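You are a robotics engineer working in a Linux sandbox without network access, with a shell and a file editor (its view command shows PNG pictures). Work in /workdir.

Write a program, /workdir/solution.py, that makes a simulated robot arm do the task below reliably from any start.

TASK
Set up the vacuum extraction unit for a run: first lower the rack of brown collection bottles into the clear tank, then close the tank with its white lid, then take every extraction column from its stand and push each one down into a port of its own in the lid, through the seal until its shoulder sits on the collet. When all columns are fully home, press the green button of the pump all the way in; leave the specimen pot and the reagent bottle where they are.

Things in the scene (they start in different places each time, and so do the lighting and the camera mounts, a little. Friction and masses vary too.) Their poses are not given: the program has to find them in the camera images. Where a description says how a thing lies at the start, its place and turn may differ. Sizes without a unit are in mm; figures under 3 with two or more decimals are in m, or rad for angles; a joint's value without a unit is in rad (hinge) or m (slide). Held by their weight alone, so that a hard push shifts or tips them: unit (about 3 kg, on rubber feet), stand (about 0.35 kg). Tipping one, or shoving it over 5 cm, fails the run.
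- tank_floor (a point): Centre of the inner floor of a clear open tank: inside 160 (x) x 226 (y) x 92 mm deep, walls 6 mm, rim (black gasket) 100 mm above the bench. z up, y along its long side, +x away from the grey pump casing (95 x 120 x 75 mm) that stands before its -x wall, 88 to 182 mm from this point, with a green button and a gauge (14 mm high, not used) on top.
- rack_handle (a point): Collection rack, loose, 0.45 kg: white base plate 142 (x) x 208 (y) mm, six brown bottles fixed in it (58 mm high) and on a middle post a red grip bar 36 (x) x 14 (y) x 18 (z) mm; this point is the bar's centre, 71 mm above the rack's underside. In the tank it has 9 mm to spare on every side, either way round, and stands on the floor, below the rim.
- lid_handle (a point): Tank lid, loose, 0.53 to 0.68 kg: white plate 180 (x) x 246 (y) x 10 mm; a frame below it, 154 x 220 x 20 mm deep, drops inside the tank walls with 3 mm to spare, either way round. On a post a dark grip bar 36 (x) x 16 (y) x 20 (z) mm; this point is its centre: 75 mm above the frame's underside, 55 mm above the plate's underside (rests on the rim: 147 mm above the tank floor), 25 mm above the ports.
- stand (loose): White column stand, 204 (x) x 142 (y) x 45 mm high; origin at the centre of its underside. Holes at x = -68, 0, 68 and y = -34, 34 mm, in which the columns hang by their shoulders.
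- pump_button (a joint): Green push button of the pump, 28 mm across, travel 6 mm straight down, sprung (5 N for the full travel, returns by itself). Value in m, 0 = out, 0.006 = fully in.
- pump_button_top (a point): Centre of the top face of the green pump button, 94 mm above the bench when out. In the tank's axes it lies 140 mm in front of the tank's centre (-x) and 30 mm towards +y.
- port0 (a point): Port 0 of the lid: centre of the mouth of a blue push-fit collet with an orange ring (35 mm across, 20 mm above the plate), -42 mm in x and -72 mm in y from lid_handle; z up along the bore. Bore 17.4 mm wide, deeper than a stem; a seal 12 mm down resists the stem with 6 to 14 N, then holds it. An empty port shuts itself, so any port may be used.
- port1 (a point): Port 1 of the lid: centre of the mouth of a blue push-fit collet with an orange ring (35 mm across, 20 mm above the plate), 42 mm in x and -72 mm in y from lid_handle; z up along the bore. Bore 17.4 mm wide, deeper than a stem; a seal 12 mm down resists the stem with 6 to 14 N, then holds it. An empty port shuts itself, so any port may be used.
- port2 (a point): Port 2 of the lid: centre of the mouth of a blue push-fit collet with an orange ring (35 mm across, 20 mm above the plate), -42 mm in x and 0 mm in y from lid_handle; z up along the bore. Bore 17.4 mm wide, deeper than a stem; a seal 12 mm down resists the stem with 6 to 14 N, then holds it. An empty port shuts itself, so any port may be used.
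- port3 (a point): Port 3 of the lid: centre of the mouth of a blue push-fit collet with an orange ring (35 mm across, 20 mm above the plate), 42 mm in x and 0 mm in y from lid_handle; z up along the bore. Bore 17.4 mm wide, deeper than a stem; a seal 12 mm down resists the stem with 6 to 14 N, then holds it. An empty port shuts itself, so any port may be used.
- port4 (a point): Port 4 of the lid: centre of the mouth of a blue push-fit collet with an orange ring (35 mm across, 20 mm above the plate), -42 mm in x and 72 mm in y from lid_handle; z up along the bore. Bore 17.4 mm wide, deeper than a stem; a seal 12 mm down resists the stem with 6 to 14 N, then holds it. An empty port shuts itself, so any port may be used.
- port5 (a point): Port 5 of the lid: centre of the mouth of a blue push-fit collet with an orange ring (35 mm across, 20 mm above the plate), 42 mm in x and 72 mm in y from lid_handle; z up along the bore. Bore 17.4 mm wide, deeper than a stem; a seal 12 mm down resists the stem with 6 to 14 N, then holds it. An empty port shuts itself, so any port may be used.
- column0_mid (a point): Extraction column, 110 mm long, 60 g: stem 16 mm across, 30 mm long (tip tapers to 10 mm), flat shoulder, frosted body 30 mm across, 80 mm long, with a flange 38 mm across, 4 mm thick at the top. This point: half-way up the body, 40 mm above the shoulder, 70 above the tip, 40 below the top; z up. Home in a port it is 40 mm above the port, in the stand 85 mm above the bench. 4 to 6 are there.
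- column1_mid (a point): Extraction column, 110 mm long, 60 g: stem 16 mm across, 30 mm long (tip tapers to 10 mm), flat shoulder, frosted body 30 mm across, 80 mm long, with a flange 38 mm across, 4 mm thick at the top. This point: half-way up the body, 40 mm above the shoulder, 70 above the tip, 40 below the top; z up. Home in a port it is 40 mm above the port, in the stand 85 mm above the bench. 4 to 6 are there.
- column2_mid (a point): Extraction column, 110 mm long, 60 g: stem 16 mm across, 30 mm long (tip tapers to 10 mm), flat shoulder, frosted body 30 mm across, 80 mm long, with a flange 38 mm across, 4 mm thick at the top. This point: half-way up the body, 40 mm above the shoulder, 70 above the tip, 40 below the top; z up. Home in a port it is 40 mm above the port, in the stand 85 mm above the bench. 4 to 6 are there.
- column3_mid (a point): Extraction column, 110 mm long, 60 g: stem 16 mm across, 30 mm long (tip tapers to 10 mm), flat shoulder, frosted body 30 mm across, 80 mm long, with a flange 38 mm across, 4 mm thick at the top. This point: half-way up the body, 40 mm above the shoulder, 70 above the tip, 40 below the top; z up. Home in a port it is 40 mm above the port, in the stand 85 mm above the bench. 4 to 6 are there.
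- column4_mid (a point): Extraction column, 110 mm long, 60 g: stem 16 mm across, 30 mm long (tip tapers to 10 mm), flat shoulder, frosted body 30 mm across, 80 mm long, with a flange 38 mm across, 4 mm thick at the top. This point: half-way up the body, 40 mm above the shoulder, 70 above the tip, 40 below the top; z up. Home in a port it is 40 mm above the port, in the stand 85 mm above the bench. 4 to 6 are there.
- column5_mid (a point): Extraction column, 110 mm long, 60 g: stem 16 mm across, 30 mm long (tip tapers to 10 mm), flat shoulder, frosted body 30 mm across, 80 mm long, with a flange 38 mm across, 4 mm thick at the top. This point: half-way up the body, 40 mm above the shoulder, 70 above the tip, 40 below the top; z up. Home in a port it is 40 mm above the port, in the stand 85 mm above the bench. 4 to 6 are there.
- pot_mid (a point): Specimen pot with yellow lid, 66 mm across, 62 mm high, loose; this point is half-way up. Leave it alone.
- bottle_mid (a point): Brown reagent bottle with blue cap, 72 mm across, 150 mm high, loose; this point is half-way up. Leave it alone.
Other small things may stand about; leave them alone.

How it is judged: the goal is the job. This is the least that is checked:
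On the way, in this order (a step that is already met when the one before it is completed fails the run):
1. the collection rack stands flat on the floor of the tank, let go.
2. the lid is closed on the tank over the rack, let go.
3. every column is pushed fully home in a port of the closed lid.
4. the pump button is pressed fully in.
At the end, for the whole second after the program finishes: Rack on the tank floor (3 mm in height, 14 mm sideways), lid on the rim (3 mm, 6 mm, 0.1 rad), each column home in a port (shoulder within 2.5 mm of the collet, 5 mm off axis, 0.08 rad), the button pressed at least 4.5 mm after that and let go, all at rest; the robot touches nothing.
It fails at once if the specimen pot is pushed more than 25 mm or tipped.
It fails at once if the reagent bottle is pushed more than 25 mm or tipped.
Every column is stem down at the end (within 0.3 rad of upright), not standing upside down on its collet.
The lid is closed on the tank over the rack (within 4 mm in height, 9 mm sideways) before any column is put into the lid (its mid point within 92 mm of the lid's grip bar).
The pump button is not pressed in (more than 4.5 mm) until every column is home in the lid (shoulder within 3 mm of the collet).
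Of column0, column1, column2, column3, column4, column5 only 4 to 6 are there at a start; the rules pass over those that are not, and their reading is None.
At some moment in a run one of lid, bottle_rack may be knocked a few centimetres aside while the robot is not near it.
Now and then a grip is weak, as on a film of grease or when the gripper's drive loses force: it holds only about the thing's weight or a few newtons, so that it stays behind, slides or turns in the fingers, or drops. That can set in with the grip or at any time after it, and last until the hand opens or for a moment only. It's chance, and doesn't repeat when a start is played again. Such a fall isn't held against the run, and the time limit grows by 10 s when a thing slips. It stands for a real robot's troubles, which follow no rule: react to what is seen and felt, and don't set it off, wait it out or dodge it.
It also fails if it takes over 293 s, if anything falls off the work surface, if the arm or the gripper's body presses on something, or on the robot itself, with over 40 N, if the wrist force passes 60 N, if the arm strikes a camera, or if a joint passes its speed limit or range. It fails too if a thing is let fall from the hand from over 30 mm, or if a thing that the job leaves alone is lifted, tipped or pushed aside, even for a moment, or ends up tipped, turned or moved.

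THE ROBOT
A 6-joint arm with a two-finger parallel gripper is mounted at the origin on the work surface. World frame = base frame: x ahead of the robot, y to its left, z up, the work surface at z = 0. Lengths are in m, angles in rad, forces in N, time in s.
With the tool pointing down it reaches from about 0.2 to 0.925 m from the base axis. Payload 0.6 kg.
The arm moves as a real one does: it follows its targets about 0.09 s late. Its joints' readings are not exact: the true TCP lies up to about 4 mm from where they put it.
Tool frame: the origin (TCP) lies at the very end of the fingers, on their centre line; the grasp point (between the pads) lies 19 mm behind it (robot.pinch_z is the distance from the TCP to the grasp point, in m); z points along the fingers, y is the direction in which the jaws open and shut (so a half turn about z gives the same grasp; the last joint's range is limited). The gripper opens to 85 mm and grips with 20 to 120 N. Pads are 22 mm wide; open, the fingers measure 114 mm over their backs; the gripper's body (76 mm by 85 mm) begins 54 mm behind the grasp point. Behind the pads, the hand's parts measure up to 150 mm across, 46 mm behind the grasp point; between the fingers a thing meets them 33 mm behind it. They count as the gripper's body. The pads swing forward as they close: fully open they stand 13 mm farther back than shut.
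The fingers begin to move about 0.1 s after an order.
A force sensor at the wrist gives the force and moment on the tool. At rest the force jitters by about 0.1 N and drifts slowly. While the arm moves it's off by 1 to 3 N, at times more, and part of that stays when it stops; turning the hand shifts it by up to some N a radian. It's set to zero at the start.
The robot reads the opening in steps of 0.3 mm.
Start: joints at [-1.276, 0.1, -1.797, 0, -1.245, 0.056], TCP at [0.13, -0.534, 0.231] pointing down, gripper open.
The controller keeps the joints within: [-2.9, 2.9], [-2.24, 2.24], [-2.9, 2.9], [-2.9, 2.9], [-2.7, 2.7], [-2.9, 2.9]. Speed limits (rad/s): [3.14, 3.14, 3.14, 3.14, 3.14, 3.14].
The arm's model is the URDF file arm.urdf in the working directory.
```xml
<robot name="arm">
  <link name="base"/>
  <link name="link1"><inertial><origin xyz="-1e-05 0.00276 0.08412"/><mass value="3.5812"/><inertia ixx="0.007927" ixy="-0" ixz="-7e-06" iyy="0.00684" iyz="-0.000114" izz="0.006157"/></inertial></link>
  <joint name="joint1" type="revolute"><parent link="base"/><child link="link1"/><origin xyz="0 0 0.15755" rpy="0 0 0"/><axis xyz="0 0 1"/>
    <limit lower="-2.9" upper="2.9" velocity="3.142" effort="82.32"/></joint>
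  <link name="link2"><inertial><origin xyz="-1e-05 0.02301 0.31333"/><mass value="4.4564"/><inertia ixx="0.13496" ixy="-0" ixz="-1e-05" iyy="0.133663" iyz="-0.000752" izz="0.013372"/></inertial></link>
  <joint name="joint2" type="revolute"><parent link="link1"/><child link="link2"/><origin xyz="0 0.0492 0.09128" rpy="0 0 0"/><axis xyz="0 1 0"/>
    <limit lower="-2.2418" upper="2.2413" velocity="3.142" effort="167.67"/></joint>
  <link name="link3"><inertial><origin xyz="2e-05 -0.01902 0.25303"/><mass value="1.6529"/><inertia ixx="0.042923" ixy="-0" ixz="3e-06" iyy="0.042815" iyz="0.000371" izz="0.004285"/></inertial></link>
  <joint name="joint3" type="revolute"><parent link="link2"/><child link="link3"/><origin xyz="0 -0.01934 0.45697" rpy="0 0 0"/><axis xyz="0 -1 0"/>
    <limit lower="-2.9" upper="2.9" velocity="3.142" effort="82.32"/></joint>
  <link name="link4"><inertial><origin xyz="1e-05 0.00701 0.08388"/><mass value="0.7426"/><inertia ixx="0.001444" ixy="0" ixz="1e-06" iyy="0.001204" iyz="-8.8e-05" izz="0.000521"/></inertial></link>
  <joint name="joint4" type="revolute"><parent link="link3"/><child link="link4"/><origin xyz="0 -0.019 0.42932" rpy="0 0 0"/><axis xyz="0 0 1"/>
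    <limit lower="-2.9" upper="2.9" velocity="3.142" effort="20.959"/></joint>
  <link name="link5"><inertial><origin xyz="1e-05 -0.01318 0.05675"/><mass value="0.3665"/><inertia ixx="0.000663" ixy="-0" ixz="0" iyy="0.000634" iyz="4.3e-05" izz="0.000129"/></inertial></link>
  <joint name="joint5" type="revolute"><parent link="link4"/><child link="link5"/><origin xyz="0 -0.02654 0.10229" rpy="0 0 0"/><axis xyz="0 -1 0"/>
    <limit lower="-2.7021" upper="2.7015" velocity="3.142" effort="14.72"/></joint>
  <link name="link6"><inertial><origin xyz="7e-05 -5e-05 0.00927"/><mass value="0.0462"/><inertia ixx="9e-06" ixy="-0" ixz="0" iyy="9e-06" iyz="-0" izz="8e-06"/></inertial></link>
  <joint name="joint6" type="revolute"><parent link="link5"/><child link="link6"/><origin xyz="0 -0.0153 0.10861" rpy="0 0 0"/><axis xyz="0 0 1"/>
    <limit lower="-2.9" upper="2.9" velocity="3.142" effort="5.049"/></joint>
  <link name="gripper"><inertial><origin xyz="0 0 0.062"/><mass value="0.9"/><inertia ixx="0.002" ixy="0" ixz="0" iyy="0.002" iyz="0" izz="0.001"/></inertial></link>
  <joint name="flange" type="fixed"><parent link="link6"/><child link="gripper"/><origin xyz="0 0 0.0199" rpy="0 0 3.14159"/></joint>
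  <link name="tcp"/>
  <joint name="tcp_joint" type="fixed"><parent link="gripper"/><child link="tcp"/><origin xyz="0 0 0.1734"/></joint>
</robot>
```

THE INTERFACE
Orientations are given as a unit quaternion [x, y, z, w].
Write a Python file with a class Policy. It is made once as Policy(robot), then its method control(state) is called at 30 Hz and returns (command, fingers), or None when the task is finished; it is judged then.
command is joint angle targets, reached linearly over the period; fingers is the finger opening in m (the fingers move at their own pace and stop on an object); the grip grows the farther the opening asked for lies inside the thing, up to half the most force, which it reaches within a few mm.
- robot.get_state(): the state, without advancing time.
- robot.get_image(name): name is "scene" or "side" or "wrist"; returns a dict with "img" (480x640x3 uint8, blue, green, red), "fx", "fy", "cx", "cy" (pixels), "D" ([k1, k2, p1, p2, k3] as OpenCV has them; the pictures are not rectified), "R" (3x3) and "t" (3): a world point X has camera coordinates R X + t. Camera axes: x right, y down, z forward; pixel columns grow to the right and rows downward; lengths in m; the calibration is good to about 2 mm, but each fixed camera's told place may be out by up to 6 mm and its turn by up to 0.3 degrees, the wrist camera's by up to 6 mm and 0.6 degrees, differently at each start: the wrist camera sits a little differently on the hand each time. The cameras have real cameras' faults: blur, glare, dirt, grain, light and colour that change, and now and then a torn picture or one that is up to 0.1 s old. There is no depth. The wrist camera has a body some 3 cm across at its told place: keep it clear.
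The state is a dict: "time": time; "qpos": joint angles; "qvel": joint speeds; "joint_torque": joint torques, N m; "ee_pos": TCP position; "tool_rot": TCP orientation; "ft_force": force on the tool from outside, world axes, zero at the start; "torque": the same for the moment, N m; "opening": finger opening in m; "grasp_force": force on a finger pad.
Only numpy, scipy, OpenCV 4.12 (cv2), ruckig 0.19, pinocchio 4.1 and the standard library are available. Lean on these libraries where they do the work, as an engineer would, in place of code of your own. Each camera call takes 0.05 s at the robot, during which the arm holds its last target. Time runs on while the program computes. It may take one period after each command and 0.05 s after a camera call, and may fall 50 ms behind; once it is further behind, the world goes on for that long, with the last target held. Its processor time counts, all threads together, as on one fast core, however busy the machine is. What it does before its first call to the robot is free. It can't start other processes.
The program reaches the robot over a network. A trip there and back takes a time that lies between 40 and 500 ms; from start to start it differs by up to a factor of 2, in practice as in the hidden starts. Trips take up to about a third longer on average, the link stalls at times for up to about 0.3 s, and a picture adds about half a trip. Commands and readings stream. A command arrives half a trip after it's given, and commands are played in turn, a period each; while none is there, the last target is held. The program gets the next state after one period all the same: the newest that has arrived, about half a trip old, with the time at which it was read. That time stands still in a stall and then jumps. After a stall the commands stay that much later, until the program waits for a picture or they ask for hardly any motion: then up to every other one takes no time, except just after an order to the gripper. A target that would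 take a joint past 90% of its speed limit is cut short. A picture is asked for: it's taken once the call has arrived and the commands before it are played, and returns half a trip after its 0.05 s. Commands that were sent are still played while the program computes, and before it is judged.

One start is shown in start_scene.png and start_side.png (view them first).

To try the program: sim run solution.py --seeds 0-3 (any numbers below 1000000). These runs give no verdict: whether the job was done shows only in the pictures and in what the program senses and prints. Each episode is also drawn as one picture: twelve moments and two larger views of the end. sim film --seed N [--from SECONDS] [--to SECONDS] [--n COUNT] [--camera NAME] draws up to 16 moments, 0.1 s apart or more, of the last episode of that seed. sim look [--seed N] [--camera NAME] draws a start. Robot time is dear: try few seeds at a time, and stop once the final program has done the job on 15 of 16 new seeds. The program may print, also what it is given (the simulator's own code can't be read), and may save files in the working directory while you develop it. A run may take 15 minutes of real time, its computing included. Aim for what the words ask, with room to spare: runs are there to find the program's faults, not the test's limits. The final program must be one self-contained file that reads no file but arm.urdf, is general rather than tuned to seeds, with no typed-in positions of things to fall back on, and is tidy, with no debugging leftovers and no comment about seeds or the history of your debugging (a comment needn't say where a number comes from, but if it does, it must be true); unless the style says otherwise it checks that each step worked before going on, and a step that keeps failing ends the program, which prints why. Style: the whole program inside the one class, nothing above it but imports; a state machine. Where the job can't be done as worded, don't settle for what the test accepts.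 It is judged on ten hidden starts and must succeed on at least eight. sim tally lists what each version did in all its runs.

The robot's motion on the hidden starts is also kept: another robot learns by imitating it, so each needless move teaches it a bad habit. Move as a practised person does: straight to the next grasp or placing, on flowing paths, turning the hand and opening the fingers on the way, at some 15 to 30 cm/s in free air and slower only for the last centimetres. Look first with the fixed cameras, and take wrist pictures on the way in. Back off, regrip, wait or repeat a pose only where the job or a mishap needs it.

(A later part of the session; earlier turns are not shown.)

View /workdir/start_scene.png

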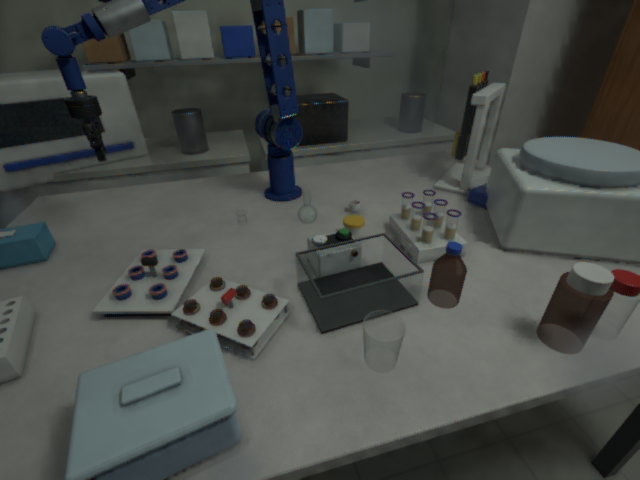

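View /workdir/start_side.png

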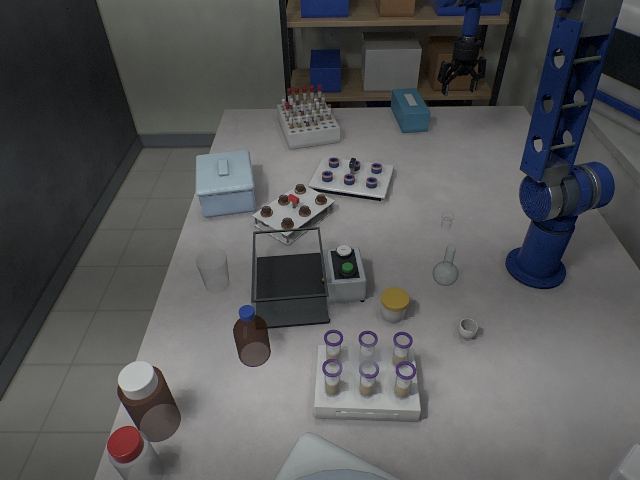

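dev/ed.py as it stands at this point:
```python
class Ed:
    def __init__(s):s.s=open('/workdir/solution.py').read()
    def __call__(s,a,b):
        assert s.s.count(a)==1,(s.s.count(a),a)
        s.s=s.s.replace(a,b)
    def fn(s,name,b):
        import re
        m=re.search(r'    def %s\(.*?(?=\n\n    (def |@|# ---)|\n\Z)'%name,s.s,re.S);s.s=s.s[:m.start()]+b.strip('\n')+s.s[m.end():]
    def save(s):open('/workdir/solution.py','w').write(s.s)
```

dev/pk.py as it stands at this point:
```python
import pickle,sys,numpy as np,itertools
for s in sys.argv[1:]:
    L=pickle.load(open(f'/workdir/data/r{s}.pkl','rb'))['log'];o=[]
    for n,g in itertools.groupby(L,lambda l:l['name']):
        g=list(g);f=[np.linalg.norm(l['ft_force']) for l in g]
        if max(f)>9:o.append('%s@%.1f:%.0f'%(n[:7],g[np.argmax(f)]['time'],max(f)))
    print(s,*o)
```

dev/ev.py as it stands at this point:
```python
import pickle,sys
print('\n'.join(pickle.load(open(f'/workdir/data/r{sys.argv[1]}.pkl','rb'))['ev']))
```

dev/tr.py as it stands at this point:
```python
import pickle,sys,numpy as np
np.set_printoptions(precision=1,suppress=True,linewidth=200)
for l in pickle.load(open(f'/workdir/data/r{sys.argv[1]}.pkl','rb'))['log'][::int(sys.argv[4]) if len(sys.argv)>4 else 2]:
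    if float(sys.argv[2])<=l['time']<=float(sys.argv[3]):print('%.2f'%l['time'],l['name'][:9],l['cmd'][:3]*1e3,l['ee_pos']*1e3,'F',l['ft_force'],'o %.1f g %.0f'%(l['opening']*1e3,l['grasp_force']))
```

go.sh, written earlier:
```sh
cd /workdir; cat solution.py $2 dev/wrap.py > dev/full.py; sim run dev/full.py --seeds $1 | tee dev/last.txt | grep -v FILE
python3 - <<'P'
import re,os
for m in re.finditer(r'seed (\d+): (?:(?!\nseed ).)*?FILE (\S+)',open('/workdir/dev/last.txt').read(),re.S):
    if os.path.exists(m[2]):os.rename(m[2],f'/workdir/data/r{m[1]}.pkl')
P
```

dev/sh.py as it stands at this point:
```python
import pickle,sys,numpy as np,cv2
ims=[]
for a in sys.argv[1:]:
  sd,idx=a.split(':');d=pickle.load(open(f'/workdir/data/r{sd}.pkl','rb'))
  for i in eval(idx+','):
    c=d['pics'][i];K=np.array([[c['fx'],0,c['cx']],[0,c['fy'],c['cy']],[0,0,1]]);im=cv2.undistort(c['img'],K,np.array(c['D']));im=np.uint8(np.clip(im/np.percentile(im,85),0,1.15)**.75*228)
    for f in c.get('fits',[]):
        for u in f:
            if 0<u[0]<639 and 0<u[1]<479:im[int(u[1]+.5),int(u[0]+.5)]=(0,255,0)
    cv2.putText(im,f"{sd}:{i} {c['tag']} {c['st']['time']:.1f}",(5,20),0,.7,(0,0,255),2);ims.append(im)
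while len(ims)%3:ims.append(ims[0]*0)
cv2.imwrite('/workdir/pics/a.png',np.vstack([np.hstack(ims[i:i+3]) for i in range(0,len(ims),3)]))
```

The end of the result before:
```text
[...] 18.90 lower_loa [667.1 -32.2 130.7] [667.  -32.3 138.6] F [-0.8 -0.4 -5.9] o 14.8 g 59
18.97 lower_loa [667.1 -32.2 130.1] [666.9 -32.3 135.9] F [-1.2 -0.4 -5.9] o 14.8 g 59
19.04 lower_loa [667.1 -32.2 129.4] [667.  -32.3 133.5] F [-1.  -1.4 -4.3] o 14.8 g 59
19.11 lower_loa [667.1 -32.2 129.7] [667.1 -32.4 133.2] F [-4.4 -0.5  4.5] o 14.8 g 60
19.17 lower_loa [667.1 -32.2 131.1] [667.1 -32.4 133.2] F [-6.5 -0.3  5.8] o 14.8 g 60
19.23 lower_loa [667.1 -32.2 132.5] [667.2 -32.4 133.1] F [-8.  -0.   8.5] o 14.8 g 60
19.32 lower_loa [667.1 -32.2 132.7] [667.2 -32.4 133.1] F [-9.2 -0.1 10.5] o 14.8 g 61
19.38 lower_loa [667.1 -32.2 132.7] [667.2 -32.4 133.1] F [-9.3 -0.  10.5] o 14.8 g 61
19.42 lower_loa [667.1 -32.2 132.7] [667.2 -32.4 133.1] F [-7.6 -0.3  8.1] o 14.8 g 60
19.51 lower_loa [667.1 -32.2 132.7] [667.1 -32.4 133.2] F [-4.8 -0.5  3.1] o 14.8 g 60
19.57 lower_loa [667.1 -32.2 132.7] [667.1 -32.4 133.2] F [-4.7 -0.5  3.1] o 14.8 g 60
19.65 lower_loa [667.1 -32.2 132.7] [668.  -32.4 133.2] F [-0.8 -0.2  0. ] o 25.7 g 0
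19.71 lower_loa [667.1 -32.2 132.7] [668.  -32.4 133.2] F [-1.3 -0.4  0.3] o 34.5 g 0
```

```bash
cd /workdir; cat > dev/e2.py <<'E'
from ed import Ed
r=Ed()
r('''    OPEN = 0.052
''','''    TIP_REACH = 0.004             # shut fingers touch a surface this much before the TCP reaches it
    OPEN = 0.052
''')
r('''[0.005] * 2 + [0.002] + [0.005] * 3)''','''[0.005, 0.005, 0.0002] + [0.005] * 3)''')
r('self.goal = self.coordinates_at(fit.pose.translation, hover[3])','self.goal = self.coordinates_at(fit.pose.translation + [0, 0, self.TIP_REACH], hover[3])')
r('''        legs = [(self.goal + 0.008 * self.UP, self.NEAR, 0), (self.goal - 0.007 * self.UP, self.SLOW, 0.002),
                (self.goal - 0.016 * self.UP, self.CREEP, 0.0003)]
        at_stop = yield from self.move(legs, lambda: self.force()[2] - rest[2] > 10)''','''        legs = [(self.goal + 0.010 * self.UP, self.NEAR, 0), (self.goal - 0.003 * self.UP, self.SLOW, 0.003),
                (self.goal - 0.014 * self.UP, self.CREEP, 0.0005)]
        at_stop = yield from self.move(legs, lambda: self.force()[2] - rest[2] > 8.5)''')
r('grip = self.hand_at(pose, -self.robot.pinch_z - 0.003)','grip = self.hand_at(pose, -self.robot.pinch_z)')
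r('COLUMN_DEPTH = 0.027','COLUMN_DEPTH = 0.026')
r.save()
E
python3 dev/e2.py; bash dev/go.sh 4-11; python3 dev/pk.py 4 5 6 7 8 9 10 11
```

```text
seed 4: ran (62.48 s, 0.17 s of it while the program computed)
  peaks (forces smoothed over 0.04 s; joint_speed as a share of its limit): {'wrist_N': 23.35, 'joint_speed': 0.55}
  printed:
    Done: rack in, lid closed, 4 columns home, button pressed.
seed 5: ran (86.32 s, 0.21 s of it while the program computed)
  peaks (forces smoothed over 0.04 s; joint_speed as a share of its limit): {'wrist_N': 24.58, 'joint_speed': 0.52}
  printed:
    6.5 Trying carrying the rack again: it slipped out of the fingers.
    Done: rack in, lid closed, 6 columns home, button pressed.
seed 6: ran (86.86 s, 0.33 s of it while the program computed)
  peaks (forces smoothed over 0.04 s; joint_speed as a share of its limit): {'wrist_N': 25.72, 'joint_speed': 0.57}
  printed:
    Done: rack in, lid closed, 6 columns home, button pressed.
seed 7: ran (69.66 s, 0.27 s of it while the program computed)
  peaks (forces smoothed over 0.04 s; joint_speed as a share of its limit): {'wrist_N': 30.21, 'joint_speed': 0.54}
  printed:
    Done: rack in, lid closed, 5 columns home, button pressed.
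seed 8: ran (62.13 s, 0.11 s of it while the program computed)
  peaks (forces smoothed over 0.04 s; joint_speed as a share of its limit): {'wrist_N': 33.53, 'joint_speed': 0.55}
  printed:
    Done: rack in, lid closed, 4 columns home, button pressed.
seed 9: stopped at 35.94 s: the arm or the gripper's body pressed on something with over 40 N (gripper body on column0_c2) (35.94 s, 0.28 s of it while the program computed)
  peaks (forces smoothed over 0.04 s; joint_speed as a share of its limit): {'wrist_N': 19.81, 'joint_speed': 0.22}
  printed:
seed 10: stopped at 58.63 s: the arm or the gripper's body pressed on something with over 40 N (gripper body on column4_c2) (58.63 s, 0.28 s of it while the program computed)
  peaks (forces smoothed over 0.04 s; joint_speed as a share of its limit): {'wrist_N': 25.57, 'joint_speed': 0.23}
  printed:
seed 11: ran (85.73 s, 0.24 s of it while the program computed)
  peaks (forces smoothed over 0.04 s; joint_speed as a share of its limit): {'wrist_N': 24.2, 'joint_speed': 0.55}
  printed:
    Done: rack in, lid closed, 6 columns home, button pressed.
seed 4 drawn, picture: /workdir/pics/film_34_4.png
seed 5 drawn, picture: /workdir/pics/film_34_5.png
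seed 6 drawn, picture: /workdir/pics/film_34_6.png
seed 7 drawn, picture: /workdir/pics/film_34_7.png
seed 8 drawn, picture: /workdir/pics/film_34_8.png
seed 9 drawn, picture: /workdir/pics/film_34_9.png
seed 10 drawn, picture: /workdir/pics/film_34_10.png
seed 11 drawn, picture: /workdir/pics/film_34_11.png
8 run
4 lower_l@9.4:12 lower_l@18.7:11 push_co@28.3:18 push_co@37.2:24 push_co@46.4:20 push_co@55.3:22 press_b@60.5:20
5 lower_l@14.6:11 carry_l@19.7:16 lower_l@23.5:14 push_co@33.1:18 push_co@42.4:21 push_co@51.1:18 push_co@61.0:25 push_co@70.1:24 push_co@79.2:23 press_b@84.4:24
6 lower_l@8.9:10 grip_lo@14.2:12 carry_l@15.0:11 lower_l@18.6:16 push_co@29.3:18 push_co@39.2:21 push_co@50.0:26 push_co@59.8:22 push_co@70.3:27 push_co@79.8:22 press_b@84.9:18
7 lower_l@9.2:11 lower_l@18.9:16 push_co@28.2:27 push_co@36.6:23 push_co@45.3:27 push_co@53.6:21 push_co@62.4:30 press_b@67.7:24
8 lower_l@10.1:33 lower_l@19.6:13 push_co@29.1:20 push_co@37.5:23 push_co@45.9:20 push_co@54.7:23 press_b@60.1:22
Traceback (most recent call last):
  File "/workdir/dev/pk.py", line 3, in <module>
    L=pickle.load(open(f'/workdir/data/r{s}.pkl','rb'))['log'];o=[]
                  ~~~~^^^^^^^^^^^^^^^^^^^^^^^^^^^^^^^^
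FileNotFoundError: [Errno 2] No such file or directory: '/workdir/data/r9.pkl'
```

```bash
cd /workdir; sim film --seed 9 --from 34.5 --to 36 --n 12 --camera wrist; sim film --seed 10 --from 57.2 --to 58.7 --n 12 --camera wrist; for i in 4 5 6 7 8 11; do python3 dev/ev.py $i | grep -E "> carry_col|held.*hand" | sed 's/.*open/open/; s/.*hand/hand/' | tr '\n' ' '; echo; done; python3 dev/ev.py 5 | head -30;  python3 dev/tr.py 5 4.6 7.2 3
```

```text
picture: /workdir/pics/part_0_9.png
picture: /workdir/pics/part_1_10.png
open 31.6 g 59 hand [  0.8  -0.1 -43.7] open 32.9 g 44 hand [ -0.7   0.  -43.9] open 32.9 g 44 hand [ -0.1   0.  -44.1] open 32.9 g 44 hand [ -1.2   0.  -44.1] 
open 32.9 g 44 hand [  0.5   0.1 -43.5] open 32.2 g 59 hand [ -0.4   0.2 -43.2] open 32.2 g 60 hand [ -0.1   0.  -43.9] open 31.9 g 59 hand [ -1.6   0.1 -43.6] open 31.6 g 59 hand [ -0.8   0.2 -43.9] open 32.2 g 59 hand [ -2.1   0.2 -43. ] 
open 32.2 g 59 hand [  0.9   0.1 -43.7] open 32.2 g 59 hand [  0.2   0.1 -43.6] open 32.2 g 59 hand [ -1.   -0.  -43.5] open 32.2 g 60 hand [  0.5   0.1 -43.7] open 31.9 g 59 hand [ -0.6   0.2 -43.5] open 32.2 g 59 hand [ -1.4   0.1 -43.3] 
open 31.6 g 59 hand [ -0.7  -0.1 -43.6] open 31.9 g 59 hand [  0.7  -0.1 -43.5] open 31.9 g 59 hand [ -1.6  -0.1 -43.6] open 31.9 g 59 hand [ -0.6  -0.  -43.3] open 32.2 g 59 hand [ -0.1   0.  -43.3] 
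open 31.6 g 59 hand [ -1.3   0.  -43.9] open 32.9 g 44 hand [ -0.2   0.1 -43.8] open 31.9 g 59 hand [ -0.7   0.  -44.3] open 31.6 g 59 hand [ -1.8   0.1 -43.7] 
open 31.9 g 59 hand [  0.7  -0.2 -43.8] open 31.6 g 59 hand [ -0.   -0.2 -41.1] open 31.9 g 59 hand [ -0.   -0.2 -43.6] open 32.2 g 59 hand [ -1.3  -0.2 -43.8] open 32.9 g 44 hand [ -0.8  -0.1 -43. ] open 32.9 g 44 hand [ -1.7  -0.1 -42.9] 
0.8 > approach_load tcp [ 129.9 -533.8  230.6] F [-0.  -0.   0.1] open 85.5 g 0
3.0    pic 3 rack q 0.88 226 [ 566.4 -356.    69.1] yaw -80.0 tilt [-1.7 -8.6]
3.0 > grip_load tcp [ 565.1 -350.9  157.8] F [ 0.8  0.  -0.3] open 52.0 g 0
4.8 > carry_load tcp [ 566.2 -356.    50.1] F [ 0.2 -0.1 -3.6] open 13.2 g 62
5.6 > recover_load tcp [ 566.7 -356.2  133.8] F [ 1.  -0.3 -0.3] open 2.0 g 0
6.5    pic 4 rack q 0.95 297 [ 566.7 -355.7   69.4] yaw -80.1 tilt [ 0.1 -6.2]
6.5 RETRY carrying the rack it slipped out of the fingers approach_load
6.5 > approach_load tcp [ 566.6 -356.2  260.1] F [ 0.6 -0.1  0.1] open 52.0 g 0
7.7    pic 5 rack q 0.90 217 [ 566.2 -356.    68.9] yaw -80.2 tilt [-6.5 -8.9]
7.7 > grip_load tcp [ 566.1 -355.9  153.9] F [ 0.  -0.2  0. ] open 52.0 g 0
9.5 > carry_load tcp [ 566.  -355.9   49.8] F [0.8 0.3 2.3] open 13.2 g 63
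12.2 > align_load tcp [593.2  96.9 181.7] F [ 0.6  0.3 -3.4] open 13.2 g 62
12.4    pic 6 rack q 0.75 129 [596.4 116.3 202. ] yaw -8.1 tilt [-5.  13.1] hand [  1.   -0.2 -20.3]
12.4    pic 6 rack q 0.75 129 [596.4 116.3 202. ] yaw -8.0 tilt [-5.1 13.2] hand [  1.   -0.2 -20.3]
12.4    pic 6 rim_outline q 0.86 82 [610.2 112.1  93.8] yaw -8.9 tilt [0.4 0.8] hand [15.4  2.  88. ]
12.4    pic 6 rim_outline q 0.91 86 [609.1 109.6  99.4] yaw -8.9 tilt [ 0. -0.] hand [14.7  4.5 82.3]
12.4 > lower_load tcp [594.8 114.8 181.7] F [ 0.2  0.8 -4.3] open 13.2 g 62
15.1 > check_load tcp [609.3 109.3  58.1] F [-0.4 -0.6  0.3] open 40.1 g 0 dz -0.3
16.1    pic 7 rim_outline q 0.91 184 [609.3 109.7  99.4] yaw -8.9 tilt [ 0.9 -1.2]
16.1    pic 7 rim_outline q 0.91 184 [609.3 109.7  99.4] yaw -8.9 tilt [ 0.9 -1.2]
16.1    pic 7 rack q 0.92 227 [610.4 109.9  77.6] yaw -9.0 tilt [ 2.5 -8.4]
16.1 > approach_load tcp [609.6 109.4 169.8] F [-0.2 -0.5  0.7] open 52.0 g 0
18.0    pic 8 lid q 0.17 36 [ 478.5 -168.6   82.4] yaw -90.2 tilt [ 23.4 -68.5]
18.0    pic 8 lid q 0.98 209 [ 488.5 -163.4   74.9] yaw -90.6 tilt [ 4.5 -1.2]
18.0 > grip_load tcp [ 479.8 -168.   159.7] F [ 0.2 -0.2 -0.3] open 52.0 g 0
19.7 > carry_load tcp [ 488.1 -163.3   56. ] F [-3.7  1.9 15.6] open 15.1 g 39
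21.8 > align_load tcp [605.2 102.6 184.8] F [ 0.6  0.1 -5.3] open 14.8 g 59
21.9    pic 9 lid q 0.91 151 [608.8 109.9 203.5] yaw -9.0 tilt [2.3 4.3] hand [  0.5  -0.1 -18.6]
21.9    pic 9 lid q 0.91 151 [608.8 109.9 203.5] yaw -9.0 tilt [2.4 4.4] hand [  0.5  -0.1 -18.7]
21.9 > lower_load tcp [608.2 109.9 184.7] F [ 0.2  0.6 -6.3] open 14.8 g 59
4.69 grip_load [ 566.4 -356.    50.4] [ 566.  -355.9   49.7] F [0.3 0.1 0.1] o 27.6 g 0
4.78 grip_load [ 566.4 -356.    50.4] [ 566.  -355.9   49.9] F [-0.3 -0.2  3.4] o 13.8 g 7
4.90 carry_loa [ 566.4 -356.    51.4] [ 566.2 -356.    50.1] F [ 0.2 -0.2 -2.5] o 13.2 g 62
4.99 carry_loa [ 566.4 -356.    58.3] [ 566.2 -356.    50.1] F [ 0.2 -0.3 -2.4] o 13.2 g 62
5.09 carry_loa [ 566.4 -356.    74. ] [ 566.2 -356.    50.2] F [ 0.5  0.  -1.9] o 13.8 g 19
5.20 carry_loa [ 566.4 -356.    98.2] [ 565.8 -355.7   54.5] F [ 1.  -0.  -2.1] o 13.8 g 14
5.29 carry_loa [ 566.4 -356.   126.2] [ 565.7 -355.7   65.7] F [ 0.5  0.2 -2.3] o 13.8 g 10
5.39 carry_loa [ 566.4 -356.   152.2] [ 565.9 -355.8   87. ] F [ 0.6  0.6 -2. ] o 8.2 g 0
5.47 carry_loa [ 566.4 -356.   166.6] [ 566.3 -356.   109.8] F [ 0.7  0.1 -1.3] o 2.0 g 0
5.59 recover_l [ 566.4 -356.   168.5] [ 566.9 -356.3  142.9] F [ 1.4  0.4 -0.2] o 2.0 g 0
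5.68 recover_l [ 566.4 -356.   172.9] [ 567.5 -356.7  163.1] F [ 0.2 -0.6  1.4] o 2.0 g 0
5.80 recover_l [ 566.4 -356.   185.6] [ 567.6 -356.8  171.1] F [ 0.2 -0.5  0.7] o 3.3 g 0
5.89 recover_l [ 566.4 -356.   205.9] [ 566.3 -356.   171.1] F [ 0.  -0.1 -0.6] o 16.4 g 0
6.00 recover_l [ 566.4 -356.   228.4] [ 565.  -355.3  178.3] F [ 0.2 -0.5 -1.3] o 32.9 g 0
6.09 recover_l [ 566.4 -356.   247. ] [ 565.4 -355.5  194.9] F [ 0.3  0.  -0.5] o 46.4 g 0
6.18 recover_l [ 566.4 -356.   257.3] [ 566.1 -355.9  216. ] F [ 0.5 -1.2  0.1] o 52.0 g 0
6.29 recover_l [ 566.4 -356.   259.9] [ 566.6 -356.2  239.7] F [-0.9  0.1  0. ] o 52.0 g 0
6.39 recover_l [ 566.4 -356.   260. ] [ 566.9 -356.4  254.5] F [-0.1  0.2  0.5] o 52.0 g 0
6.47 recover_l [ 566.4 -356.   260. ] [ 566.9 -356.3  259.5] F [ 0.4 -0.3  0.3] o 52.0 g 0
6.78 approach_ [ 566.4 -356.   259. ] [ 566.3 -356.   260. ] F [ 0.4 -0.2 -0.1] o 52.0 g 0
6.88 approach_ [ 566.4 -356.   252.1] [ 566.3 -356.   260. ] F [ 0.3 -0.2 -0.2] o 52.0 g 0
6.98 approach_ [ 566.5 -355.9  236.4] [ 566.4 -356.1  259.7] F [ 0.2 -0.2  0.1] o 52.0 g 0
7.08 approach_ [ 566.5 -355.9  213.5] [ 566.9 -356.3  254.6] F [-0.4 -0.4  0.6] o 52.0 g 0
7.18 approach_ [ 566.6 -355.8  189.2] [ 567.  -356.4  240.4] F [-1.   0.4  1.1] o 52.0 g 0
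```

View /workdir/pics/part_0_9.png

View /workdir/pics/part_1_10.png

```bash
cd /workdir; python3 - <<'E'
import pickle,numpy as np,itertools
for s in (0,1,2,3,4,5,6,7,8,11):
    L=pickle.load(open(f'data/r{s}.pkl','rb'))['log'];o=[]
    for n,g in itertools.groupby(L,lambda l:l['name']):
        g=list(g)
        if n in('push_column','carry_column','carry_load','lower_load'):
            g=g[4:-9];f=[l['grasp_force'] for l in g];w=[l['opening']*1e3 for l in g]
            if min(f)<52:o.append('%s@%.1f g%.0f-%.0f o%.1f-%.1f'%(n[:9],g[np.argmin(f)]['time'],min(f),max(f),min(w),max(w)))
    print(s,*o)
E
python3 dev/tr.py 11 32.5 35 2; python3 dev/tr.py 8 9.2 10.6 2
```

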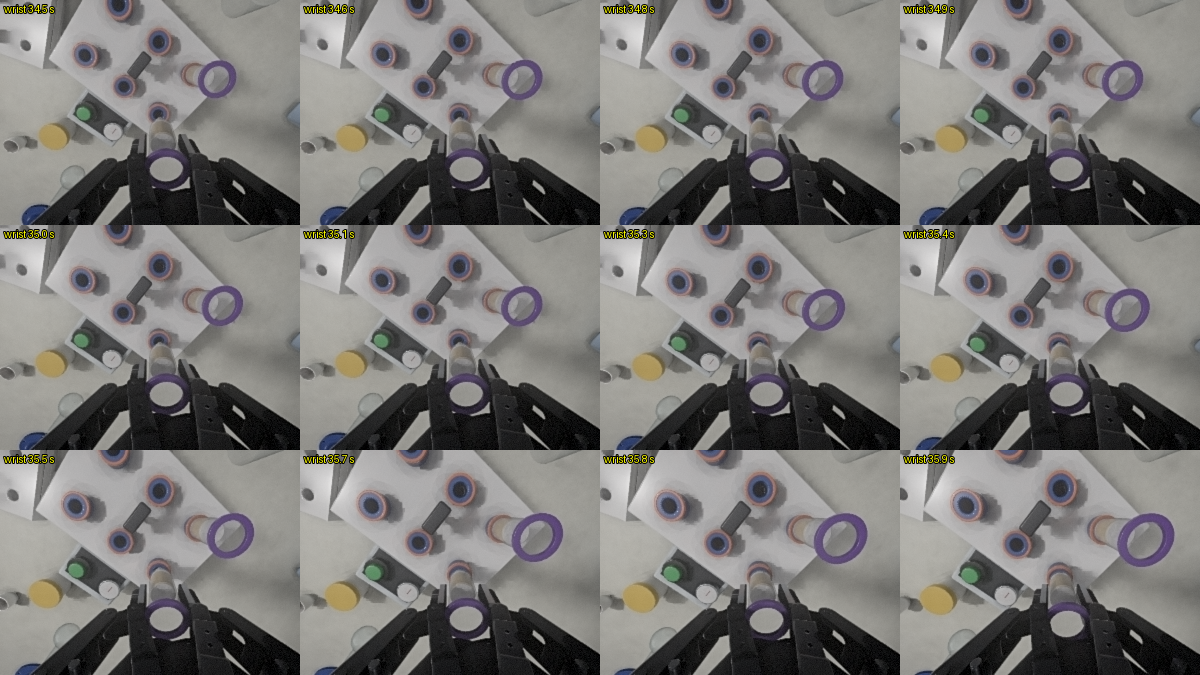

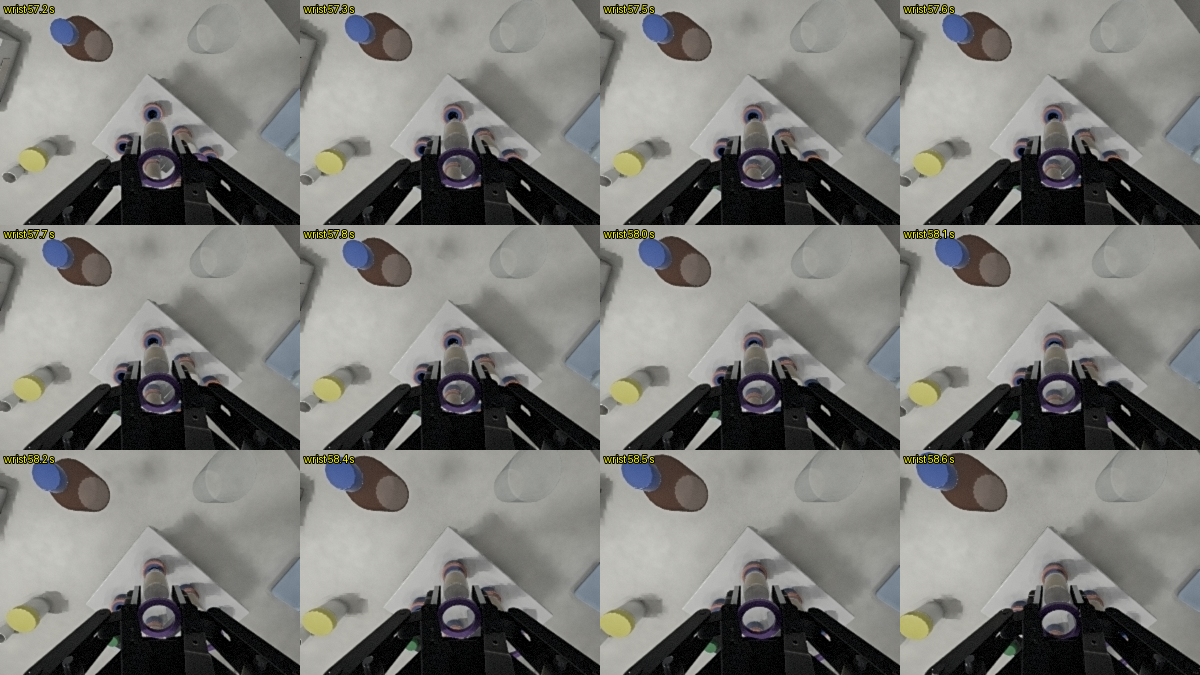

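```text
0
1
2
3
4
5 carry_loa@5.2 g13-62 o13.2-13.8 carry_col@57.8 g22-59 o30.6-32.6 push_colu@60.0 g21-49 o29.3-32.6
6
7
8
11 carry_col@36.1 g6-60 o30.6-33.9
32.56 grip_colu [485.1 276.3 227.4] [516.3 213.7 227.4] F [-0.2  0.1 -1.2] o 52.0 g 0
32.63 grip_colu [476.  294.1 227.4] [506.1 233.7 227.4] F [ 1.  -0.2 -0.3] o 52.0 g 0
32.69 grip_colu [466.9 311.9 227.4] [498.1 249.2 227.4] F [-0.4  0.  -1. ] o 52.0 g 0
32.77 grip_colu [458.2 328.8 227.4] [487.7 269.1 227.4] F [-0.3  0.7 -0.3] o 52.0 g 0
32.83 grip_colu [450.7 343.4 227.4] [478.3 286.7 227.5] F [ 0.5 -0.7 -0.2] o 52.0 g 0
32.91 grip_colu [445.  354.6 227.4] [468.2 306.7 227.6] F [ 0.5  0.7 -1. ] o 52.0 g 0
32.98 grip_colu [441.2 362.2 226.8] [459.4 323.8 227.7] F [-0.1  0.3 -0.7] o 52.0 g 0
33.03 grip_colu [439.1 366.3 224.1] [452.4 337.4 227.7] F [-1.1  0.2 -0.2] o 52.0 g 0
33.10 grip_colu [438.4 367.6 217.6] [445.9 350.1 227.6] F [-1.2  0.6  0.6] o 52.0 g 0
33.17 grip_colu [438.4 367.7 207.2] [441.2 359.3 227.3] F [0.2 1.1 0.6] o 52.0 g 0
33.23 grip_colu [438.4 367.7 194.1] [438.8 364.5 225.9] F [-0.2  0.8  0.8] o 52.0 g 0
33.30 grip_colu [438.4 367.7 180. ] [438.3 368.  221.3] F [0.1 0.6 0.9] o 52.0 g 0
33.35 grip_colu [438.4 367.7 166.7] [438.6 368.6 215.3] F [-0.1  1.2  1.6] o 52.0 g 0
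33.43 grip_colu [438.4 367.7 155.9] [438.5 368.5 200.2] F [0.1 0.7 0.6] o 52.0 g 0
33.50 grip_colu [438.4 367.7 148.8] [438.2 368.  185.9] F [0.3 0.9 0.4] o 52.0 g 0
33.57 grip_colu [438.4 367.7 143.9] [438.  367.6 171.8] F [-0.4 -0.7  0.4] o 52.0 g 0
33.62 grip_colu [438.4 367.7 138.3] [437.7 367.3 160.8] F [-0.4  0.3 -0.1] o 52.0 g 0
33.70 grip_colu [438.4 367.7 130.3] [437.5 367.  150.5] F [-0.4  0.4 -1.6] o 52.0 g 0
33.77 grip_colu [438.4 367.7 121.1] [437.7 367.1 144.8] F [-0.3  0.6 -0.3] o 52.0 g 0
33.83 grip_colu [438.4 367.7 111.8] [438.3 367.7 140.3] F [-0.1  0.2  0.8] o 52.0 g 0
33.90 grip_colu [438.4 367.7 102.5] [438.8 368.2 134.2] F [0.5 0.4 0.5] o 52.0 g 0
33.96 grip_colu [438.4 367.7  93.4] [438.9 368.3 126.8] F [0.1 0.9 0.5] o 52.0 g 0
34.04 grip_colu [438.4 367.7  85.9] [438.6 368.  114.6] F [-0.1 -0.5 -0.1] o 52.0 g 0
34.10 grip_colu [438.4 367.7  81.7] [438.4 367.7 106. ] F [-0.  -0.6  0.2] o 52.0 g 0
34.17 grip_colu [438.4 367.7  80.5] [438.3 367.6  96.5] F [-0.2  0.3 -0.9] o 52.0 g 0
34.23 grip_colu [438.4 367.7  80.4] [438.1 367.4  89.1] F [-0.5 -0.2 -0.4] o 52.0 g 0
34.30 grip_colu [438.4 367.7  80.4] [437.8 367.2  82.4] F [-0.1  0.1 -0.3] o 52.0 g 0
34.37 grip_colu [438.4 367.7  80.4] [437.8 367.1  79.9] F [-0.1  0.  -0.2] o 52.0 g 0
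34.43 grip_colu [438.4 367.7  80.4] [438.1 367.3  79.8] F [-0.   0.4  0.6] o 52.0 g 0
34.51 grip_colu [438.4 367.7  80.4] [438.1 367.4  79.8] F [0.1 0.1 0.2] o 48.4 g 0
34.58 grip_colu [438.4 367.7  80.4] [438.2 367.4  79.8] F [0.1 0.1 0. ] o 38.8 g 0
34.64 carry_col [438.4 367.7  80.4] [438.3 367.5  80.1] F [-0.1  0.2  1.3] o 31.6 g 59
34.70 carry_col [438.4 367.7  81.4] [438.3 367.5  80.2] F [-0.4  0.2 -0.1] o 30.9 g 59
34.73 carry_col [438.4 367.7  85. ] [438.3 367.5  80.2] F [-0.1  0.3 -0.1] o 30.9 g 59
34.73 carry_col [438.4 367.7  92.5] [438.3 367.5  80.2] F [-0.1  0.3 -0.1] o 30.9 g 59
34.73 carry_col [438.4 367.7 104. ] [438.3 367.5  80.2] F [-0.1  0.3 -0.1] o 30.9 g 59
34.95 carry_col [438.4 367.7 119.5] [438.4 367.6  80.4] F [ 0.1  0.3 -0.5] o 30.6 g 59
9.21 lower_loa [626.   90.3  87.1] [625.8  90.  122.8] F [ 0.6  0.5 -5.1] o 13.2 g 61
9.28 lower_loa [626.   90.3  77.9] [625.9  90.1 113.6] F [ 0.7  1.3 -4.2] o 13.2 g 61
9.32 lower_loa [626.   90.3  70. ] [626.   90.1 107.9] F [ 1.4  0.2 -3.5] o 13.2 g 61
9.41 lower_loa [626.   90.3  65.2] [626.   90.1  95.1] F [ 1.3  0.3 -4.7] o 13.2 g 61
9.47 lower_loa [626.   90.3  63. ] [626.   90.1  85.8] F [ 0.5  1.1 -5.2] o 13.2 g 61
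9.53 lower_loa [626.   90.3  60.5] [626.   90.1  77.9] F [ 0.5  1.  -4.9] o 13.2 g 61
9.61 lower_loa [626.   90.3  58.3] [625.6  90.   69.1] F [ 0.9  0.3 -4.7] o 13.2 g 61
9.68 lower_loa [626.   90.3  55. ] [625.2  89.9  63.8] F [ 0.5  0.1 -4.7] o 13.2 g 61
9.74 lower_loa [626.   90.3  52.3] [625.5  90.   61.9] F [ 0.8  0.6 -4.3] o 13.2 g 61
9.78 lower_loa [626.   90.3  51.3] [625.9  90.1  61. ] F [ 1.2  0.2 -4. ] o 13.2 g 61
9.88 lower_loa [626.   90.3  51. ] [627.1  90.4  58.7] F [2.4 1.3 5.5] o 13.2 g 63
9.94 lower_loa [626.   90.3  51.9] [627.2  90.4  58.6] F [-7.2 -0.1 22.6] o 13.2 g 65
9.98 lower_loa [626.   90.3  54.5] [627.2  90.4  58.6] F [-10.9  -0.7  28.7] o 13.2 g 66
10.07 lower_loa [626.   90.3  57.1] [627.2  90.4  58.6] F [-13.1  -0.8  30.6] o 13.2 g 66
10.15 lower_loa [626.   90.3  58.2] [627.2  90.4  58.6] F [-12.8  -0.9  30.1] o 13.2 g 66
10.22 lower_loa [626.   90.3  58.2] [627.2  90.4  58.7] F [-8.7 -0.6 16.9] o 13.2 g 65
10.28 lower_loa [626.   90.3  58.2] [627.2  90.4  58.7] F [-2.8  0.3  5.8] o 13.2 g 63
10.35 lower_loa [626.   90.3  58.2] [627.   90.3  58.9] F [0.2 0.5 0.8] o 13.2 g 62
10.42 lower_loa [626.   90.3  58.2] [627.   90.3  58.9] F [0.8 0.8 0.7] o 13.2 g 62
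10.47 lower_loa [626.   90.3  58.2] [626.9  90.3  58.9] F [1.  0.8 0.9] o 13.2 g 62
10.54 lower_loa [626.   90.3  58.2] [626.8  90.3  58.8] F [0.9 0.4 0.2] o 20.1 g 0
```

```bash
cd /workdir; python3 dev/tr.py 5 57 61.6 2 | cut -d' ' -f1,2,5- | tail -50; python3 dev/tr.py 11 35.5 37 3; cat > dev/push.py <<'E'
import pickle,numpy as np,itertools,cv2,sys
S=sys.argv[1:];ims=[]
for s in S:
    L=pickle.load(open(f'/workdir/data/r{s}.pkl','rb'))['log'];im=np.full((300,480,3),255,'u1')
    for f in range(0,30,5):cv2.line(im,(0,280-f*10),(480,280-f*10),(200,200,200))
    for z in range(-10,35,5):cv2.line(im,(380-z*12,0),(380-z*12,300),(0,0,0) if z==0 else (200,200,200))
    k=0
    for n,g in itertools.groupby(L,lambda l:l['name']):
        g=list(g)
        if n=='push_column':
            f=np.array([l['ft_force'][2] for l in g]);f-=f[0];z=np.array([l['ee_pos'][2] for l in g])*1e3;e=f.argmax()+1
            z0=g[0]['goal'][2]*1e3 if 'goal' in g[0] else z[e-1]
            cv2.polylines(im,[np.int32(np.c_[380-(z[:e]-z0)*12,280-f[:e]*10])],False,[(255,0,0),(0,150,0),(0,0,255),(200,0,200),(0,150,200),(150,150,0),(0,0,0)][k%7],1,cv2.LINE_AA);k+=1
    cv2.putText(im,s,(5,20),0,.7,(0,0,0),2);ims.append(im)
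while len(ims)%4:ims.append(ims[0]*0)
cv2.imwrite('/workdir/pics/a.png',np.vstack([np.hstack(ims[i:i+4]) for i in range(0,len(ims),4)]))
E
python3 dev/push.py 0 1 2 3 4 5 6 7 8 11
```

View /workdir/pics/a.png

```text
57.77 carry_col 247.9] [498.3 237.1 247.6] F [-1.2 -0.3  0.2] o 32.6 g 22
57.84 carry_col 247.6] [508.3 219.8 247.7] F [-0.4 -0.1 -0.8] o 32.6 g 22
57.92 carry_col 245.6] [519.4 200.3 247.8] F [-0.2 -1.2 -1.6] o 32.6 g 22
57.98 carry_col 240.4] [528.1 185.2 247.8] F [-0.5 -2.  -0.3] o 32.6 g 22
58.04 carry_col 232.7] [537.9 168.  247.8] F [ 0.7 -1.2 -0.7] o 32.6 g 22
58.11 carry_col 224.4] [547.2 151.9 247.7] F [-0.1 -1.7  0.6] o 32.6 g 22
58.18 carry_col 217.1] [555.9 136.5 247.6] F [-0.6 -1.1 -1.1] o 32.6 g 22
58.24 carry_col 212.8] [561.1 127.3 247.4] F [-0.2 -1.4  0. ] o 32.6 g 22
58.31 carry_col 211.4] [565.2 120.3 246.2] F [-0.5 -1.7 -0.2] o 32.6 g 22
58.38 carry_col 211.3] [567.9 117.  242.9] F [-0.  -0.9 -0.1] o 32.6 g 22
58.43 align_col 211.3] [569.  116.3 237.6] F [-0.2 -0.9  0.2] o 32.6 g 22
58.51 align_col 211.3] [568.8 116.2 228.2] F [ 0.3 -0.3 -1.2] o 32.6 g 22
58.92 push_colu 211.1] [568.  116.6 210.6] F [-0.4 -0.8 -0.4] o 32.6 g 22
58.97 push_colu 209.5] [568.1 116.6 210.7] F [-0.4 -1.  -0.4] o 32.6 g 22
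59.02 push_colu 206.4] [568.2 116.6 210.7] F [-0.2 -0.9 -0.5] o 32.6 g 22
59.10 push_colu 203. ] [568.4 116.7 210.9] F [-0.4 -0.8 -0.5] o 32.6 g 22
59.13 push_colu 199.7] [568.7 116.7 210.9] F [-0.4 -0.9 -0. ] o 32.6 g 22
59.24 push_colu 196.4] [570.3 117.1 208.5] F [ 0.4 -0.9 -0.4] o 32.6 g 22
59.31 push_colu 193. ] [570.2 117.  206. ] F [-0.1 -0.9 -0.8] o 32.6 g 22
59.38 push_colu 189.8] [570.  116.8 203.5] F [-0.4 -0.8 -0.8] o 32.6 g 22
59.44 push_colu 186.6] [570.  116.7 200.3] F [-0.2 -0.7 -0.4] o 32.6 g 22
59.49 push_colu 183.6] [569.9 116.6 197.6] F [-0.5 -0.7 -0.3] o 32.6 g 22
59.58 push_colu 180.2] [569.7 116.4 193.1] F [-0.1 -0.3 -0.1] o 32.6 g 22
59.64 push_colu 176.9] [569.6 116.3 189.7] F [-0.6 -0.7  0. ] o 32.6 g 22
59.71 push_colu 173.6] [569.6 116.2 186.6] F [-0.3 -0.9 -0.4] o 32.6 g 22
59.77 push_colu 170.2] [569.7 116.2 183.9] F [-0.8 -0.4 -0.1] o 32.6 g 22
59.84 push_colu 166.9] [569.8 116.2 180.4] F [-0.7  0.3  0.8] o 32.6 g 22
59.89 push_colu 163.9] [570.  116.3 178.2] F [-0.3 -0.7  2. ] o 32.6 g 22
59.96 push_colu 161.4] [570.2 116.3 175.1] F [-0.5 -0.3  1.6] o 32.6 g 21
60.04 push_colu 160.4] [570.  116.2 170.8] F [-0.5 -1.  -0.5] o 29.9 g 45
60.10 push_colu 159.8] [569.7 116.1 167.4] F [-1.2 -0.5  3.3] o 29.6 g 47
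60.17 push_colu 159.1] [569.6 116.1 164.3] F [-1.9 -0.9  5. ] o 29.3 g 48
60.24 push_colu 158.5] [569.7 116.1 162.2] F [-1.7 -1.7  5.6] o 29.3 g 49
60.31 push_colu 157.8] [569.8 116.1 161. ] F [-1.5 -1.7  4.8] o 29.3 g 48
60.38 push_colu 157.1] [569.9 116.1 160.4] F [-2.2 -1.5  6.7] o 29.3 g 48
60.43 push_colu 156.5] [570.  116.1 160. ] F [-1.9 -1.8  5.4] o 29.3 g 49
60.51 push_colu 155.8] [570.  116.1 159.8] F [-3.7 -1.6 10. ] o 29.3 g 49
60.58 push_colu 155.1] [570.1 116.  159.7] F [-4.5 -1.8 11.7] o 29.3 g 47
60.63 push_colu 154.5] [570.1 116.  159.6] F [-5.6 -2.  13.8] o 29.3 g 46
60.71 push_colu 154.2] [570.3 116.1 159.5] F [-6.4 -1.3 16.3] o 29.3 g 45
60.71 push_colu 155.1] [570.3 116.1 159.5] F [-6.4 -1.3 16.3] o 29.3 g 45
60.84 push_colu 157.2] [570.4 116.1 159.4] F [-8.4 -1.8 21.2] o 29.3 g 45
60.91 push_colu 158.7] [570.5 116.1 159.4] F [-9.1 -1.9 22.4] o 29.3 g 45
60.98 push_colu 159. ] [570.5 116.1 159.4] F [-9.3 -1.9 22.9] o 29.3 g 45
61.03 push_colu 159. ] [570.5 116.1 159.4] F [-8.5 -1.9 21.9] o 29.3 g 45
61.11 push_colu 159. ] [570.3 116.1 159.5] F [-5.2 -1.3 12.5] o 29.3 g 45
61.17 push_colu 159. ] [570.2 116.  159.6] F [-2.8 -0.8  9.5] o 29.3 g 45
61.23 push_colu 159. ] [570.1 116.  159.6] F [-2.6 -1.   9. ] o 29.3 g 45
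61.32 grip_colu 159. ] [569.8 115.9 158.7] F [-0.4 -0.8 -0. ] o 40.1 g 0
61.60 grip_colu 160. ] [569.4 115.9 158.3] F [-0.4 -0.6  0.2] o 52.0 g 0
35.54 carry_col [440.  362.9 246.7] [438.4 367.6 167.9] F [ 1.   1.  -1.6] o 30.6 g 59
35.63 carry_col [444.3 350.5 248. ] [438.6 367.8 195.4] F [-1.1  0.3  0.4] o 30.6 g 59
35.73 carry_col [451.5 329.5 248. ] [438.8 368.  221.6] F [-0.1  0.6  1.4] o 30.6 g 59
35.83 carry_col [460.8 302.5 248. ] [439.1 368.  239.6] F [0.1 0.3 1.7] o 30.6 g 59
35.94 carry_col [470.5 274.1 248. ] [440.4 363.4 247.8] F [-0.5  0.6  0.1] o 30.6 g 59
36.02 carry_col [480.3 245.7 248. ] [443.7 353.7 248.7] F [-0.1  0.8  0.1] o 32.6 g 9
36.14 carry_col [490.  217.4 248. ] [451.1 329.6 247.6] F [-0.6  0.6 -1. ] o 32.2 g 60
36.23 carry_col [499.8 189.  248. ] [459.4 305.1 247.4] F [-0.5 -0.1  0.8] o 30.9 g 59
36.33 carry_col [509.5 160.6 248. ] [468.4 278.9 247.5] F [ 0.5  1.  -0. ] o 30.6 g 59
36.43 carry_col [519.3 132.3 248. ] [479.1 247.9 247.6] F [ 0.4  0.5 -1.1] o 30.6 g 59
36.54 carry_col [529.  103.9 248. ] [489.6 217.1 247.7] F [ 0.6 -0.2 -0.8] o 30.6 g 59
36.63 carry_col [538.8  75.5 248. ] [498.5 191.1 247.7] F [ 1.  -0.3 -0.7] o 30.6 g 59
36.73 carry_col [548.5  47.1 248. ] [508.2 162.7 247.7] F [ 0.7 -0.   0.9] o 30.6 g 59
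36.84 carry_col [558.3  18.8 248. ] [518.2 131.8 247.7] F [-0.2 -1.  -1.2] o 30.6 g 59
36.93 carry_col [568.   -9.6 248. ] [527.2 105.9 247.8] F [-0.3 -0.1 -1.1] o 30.6 g 59
```

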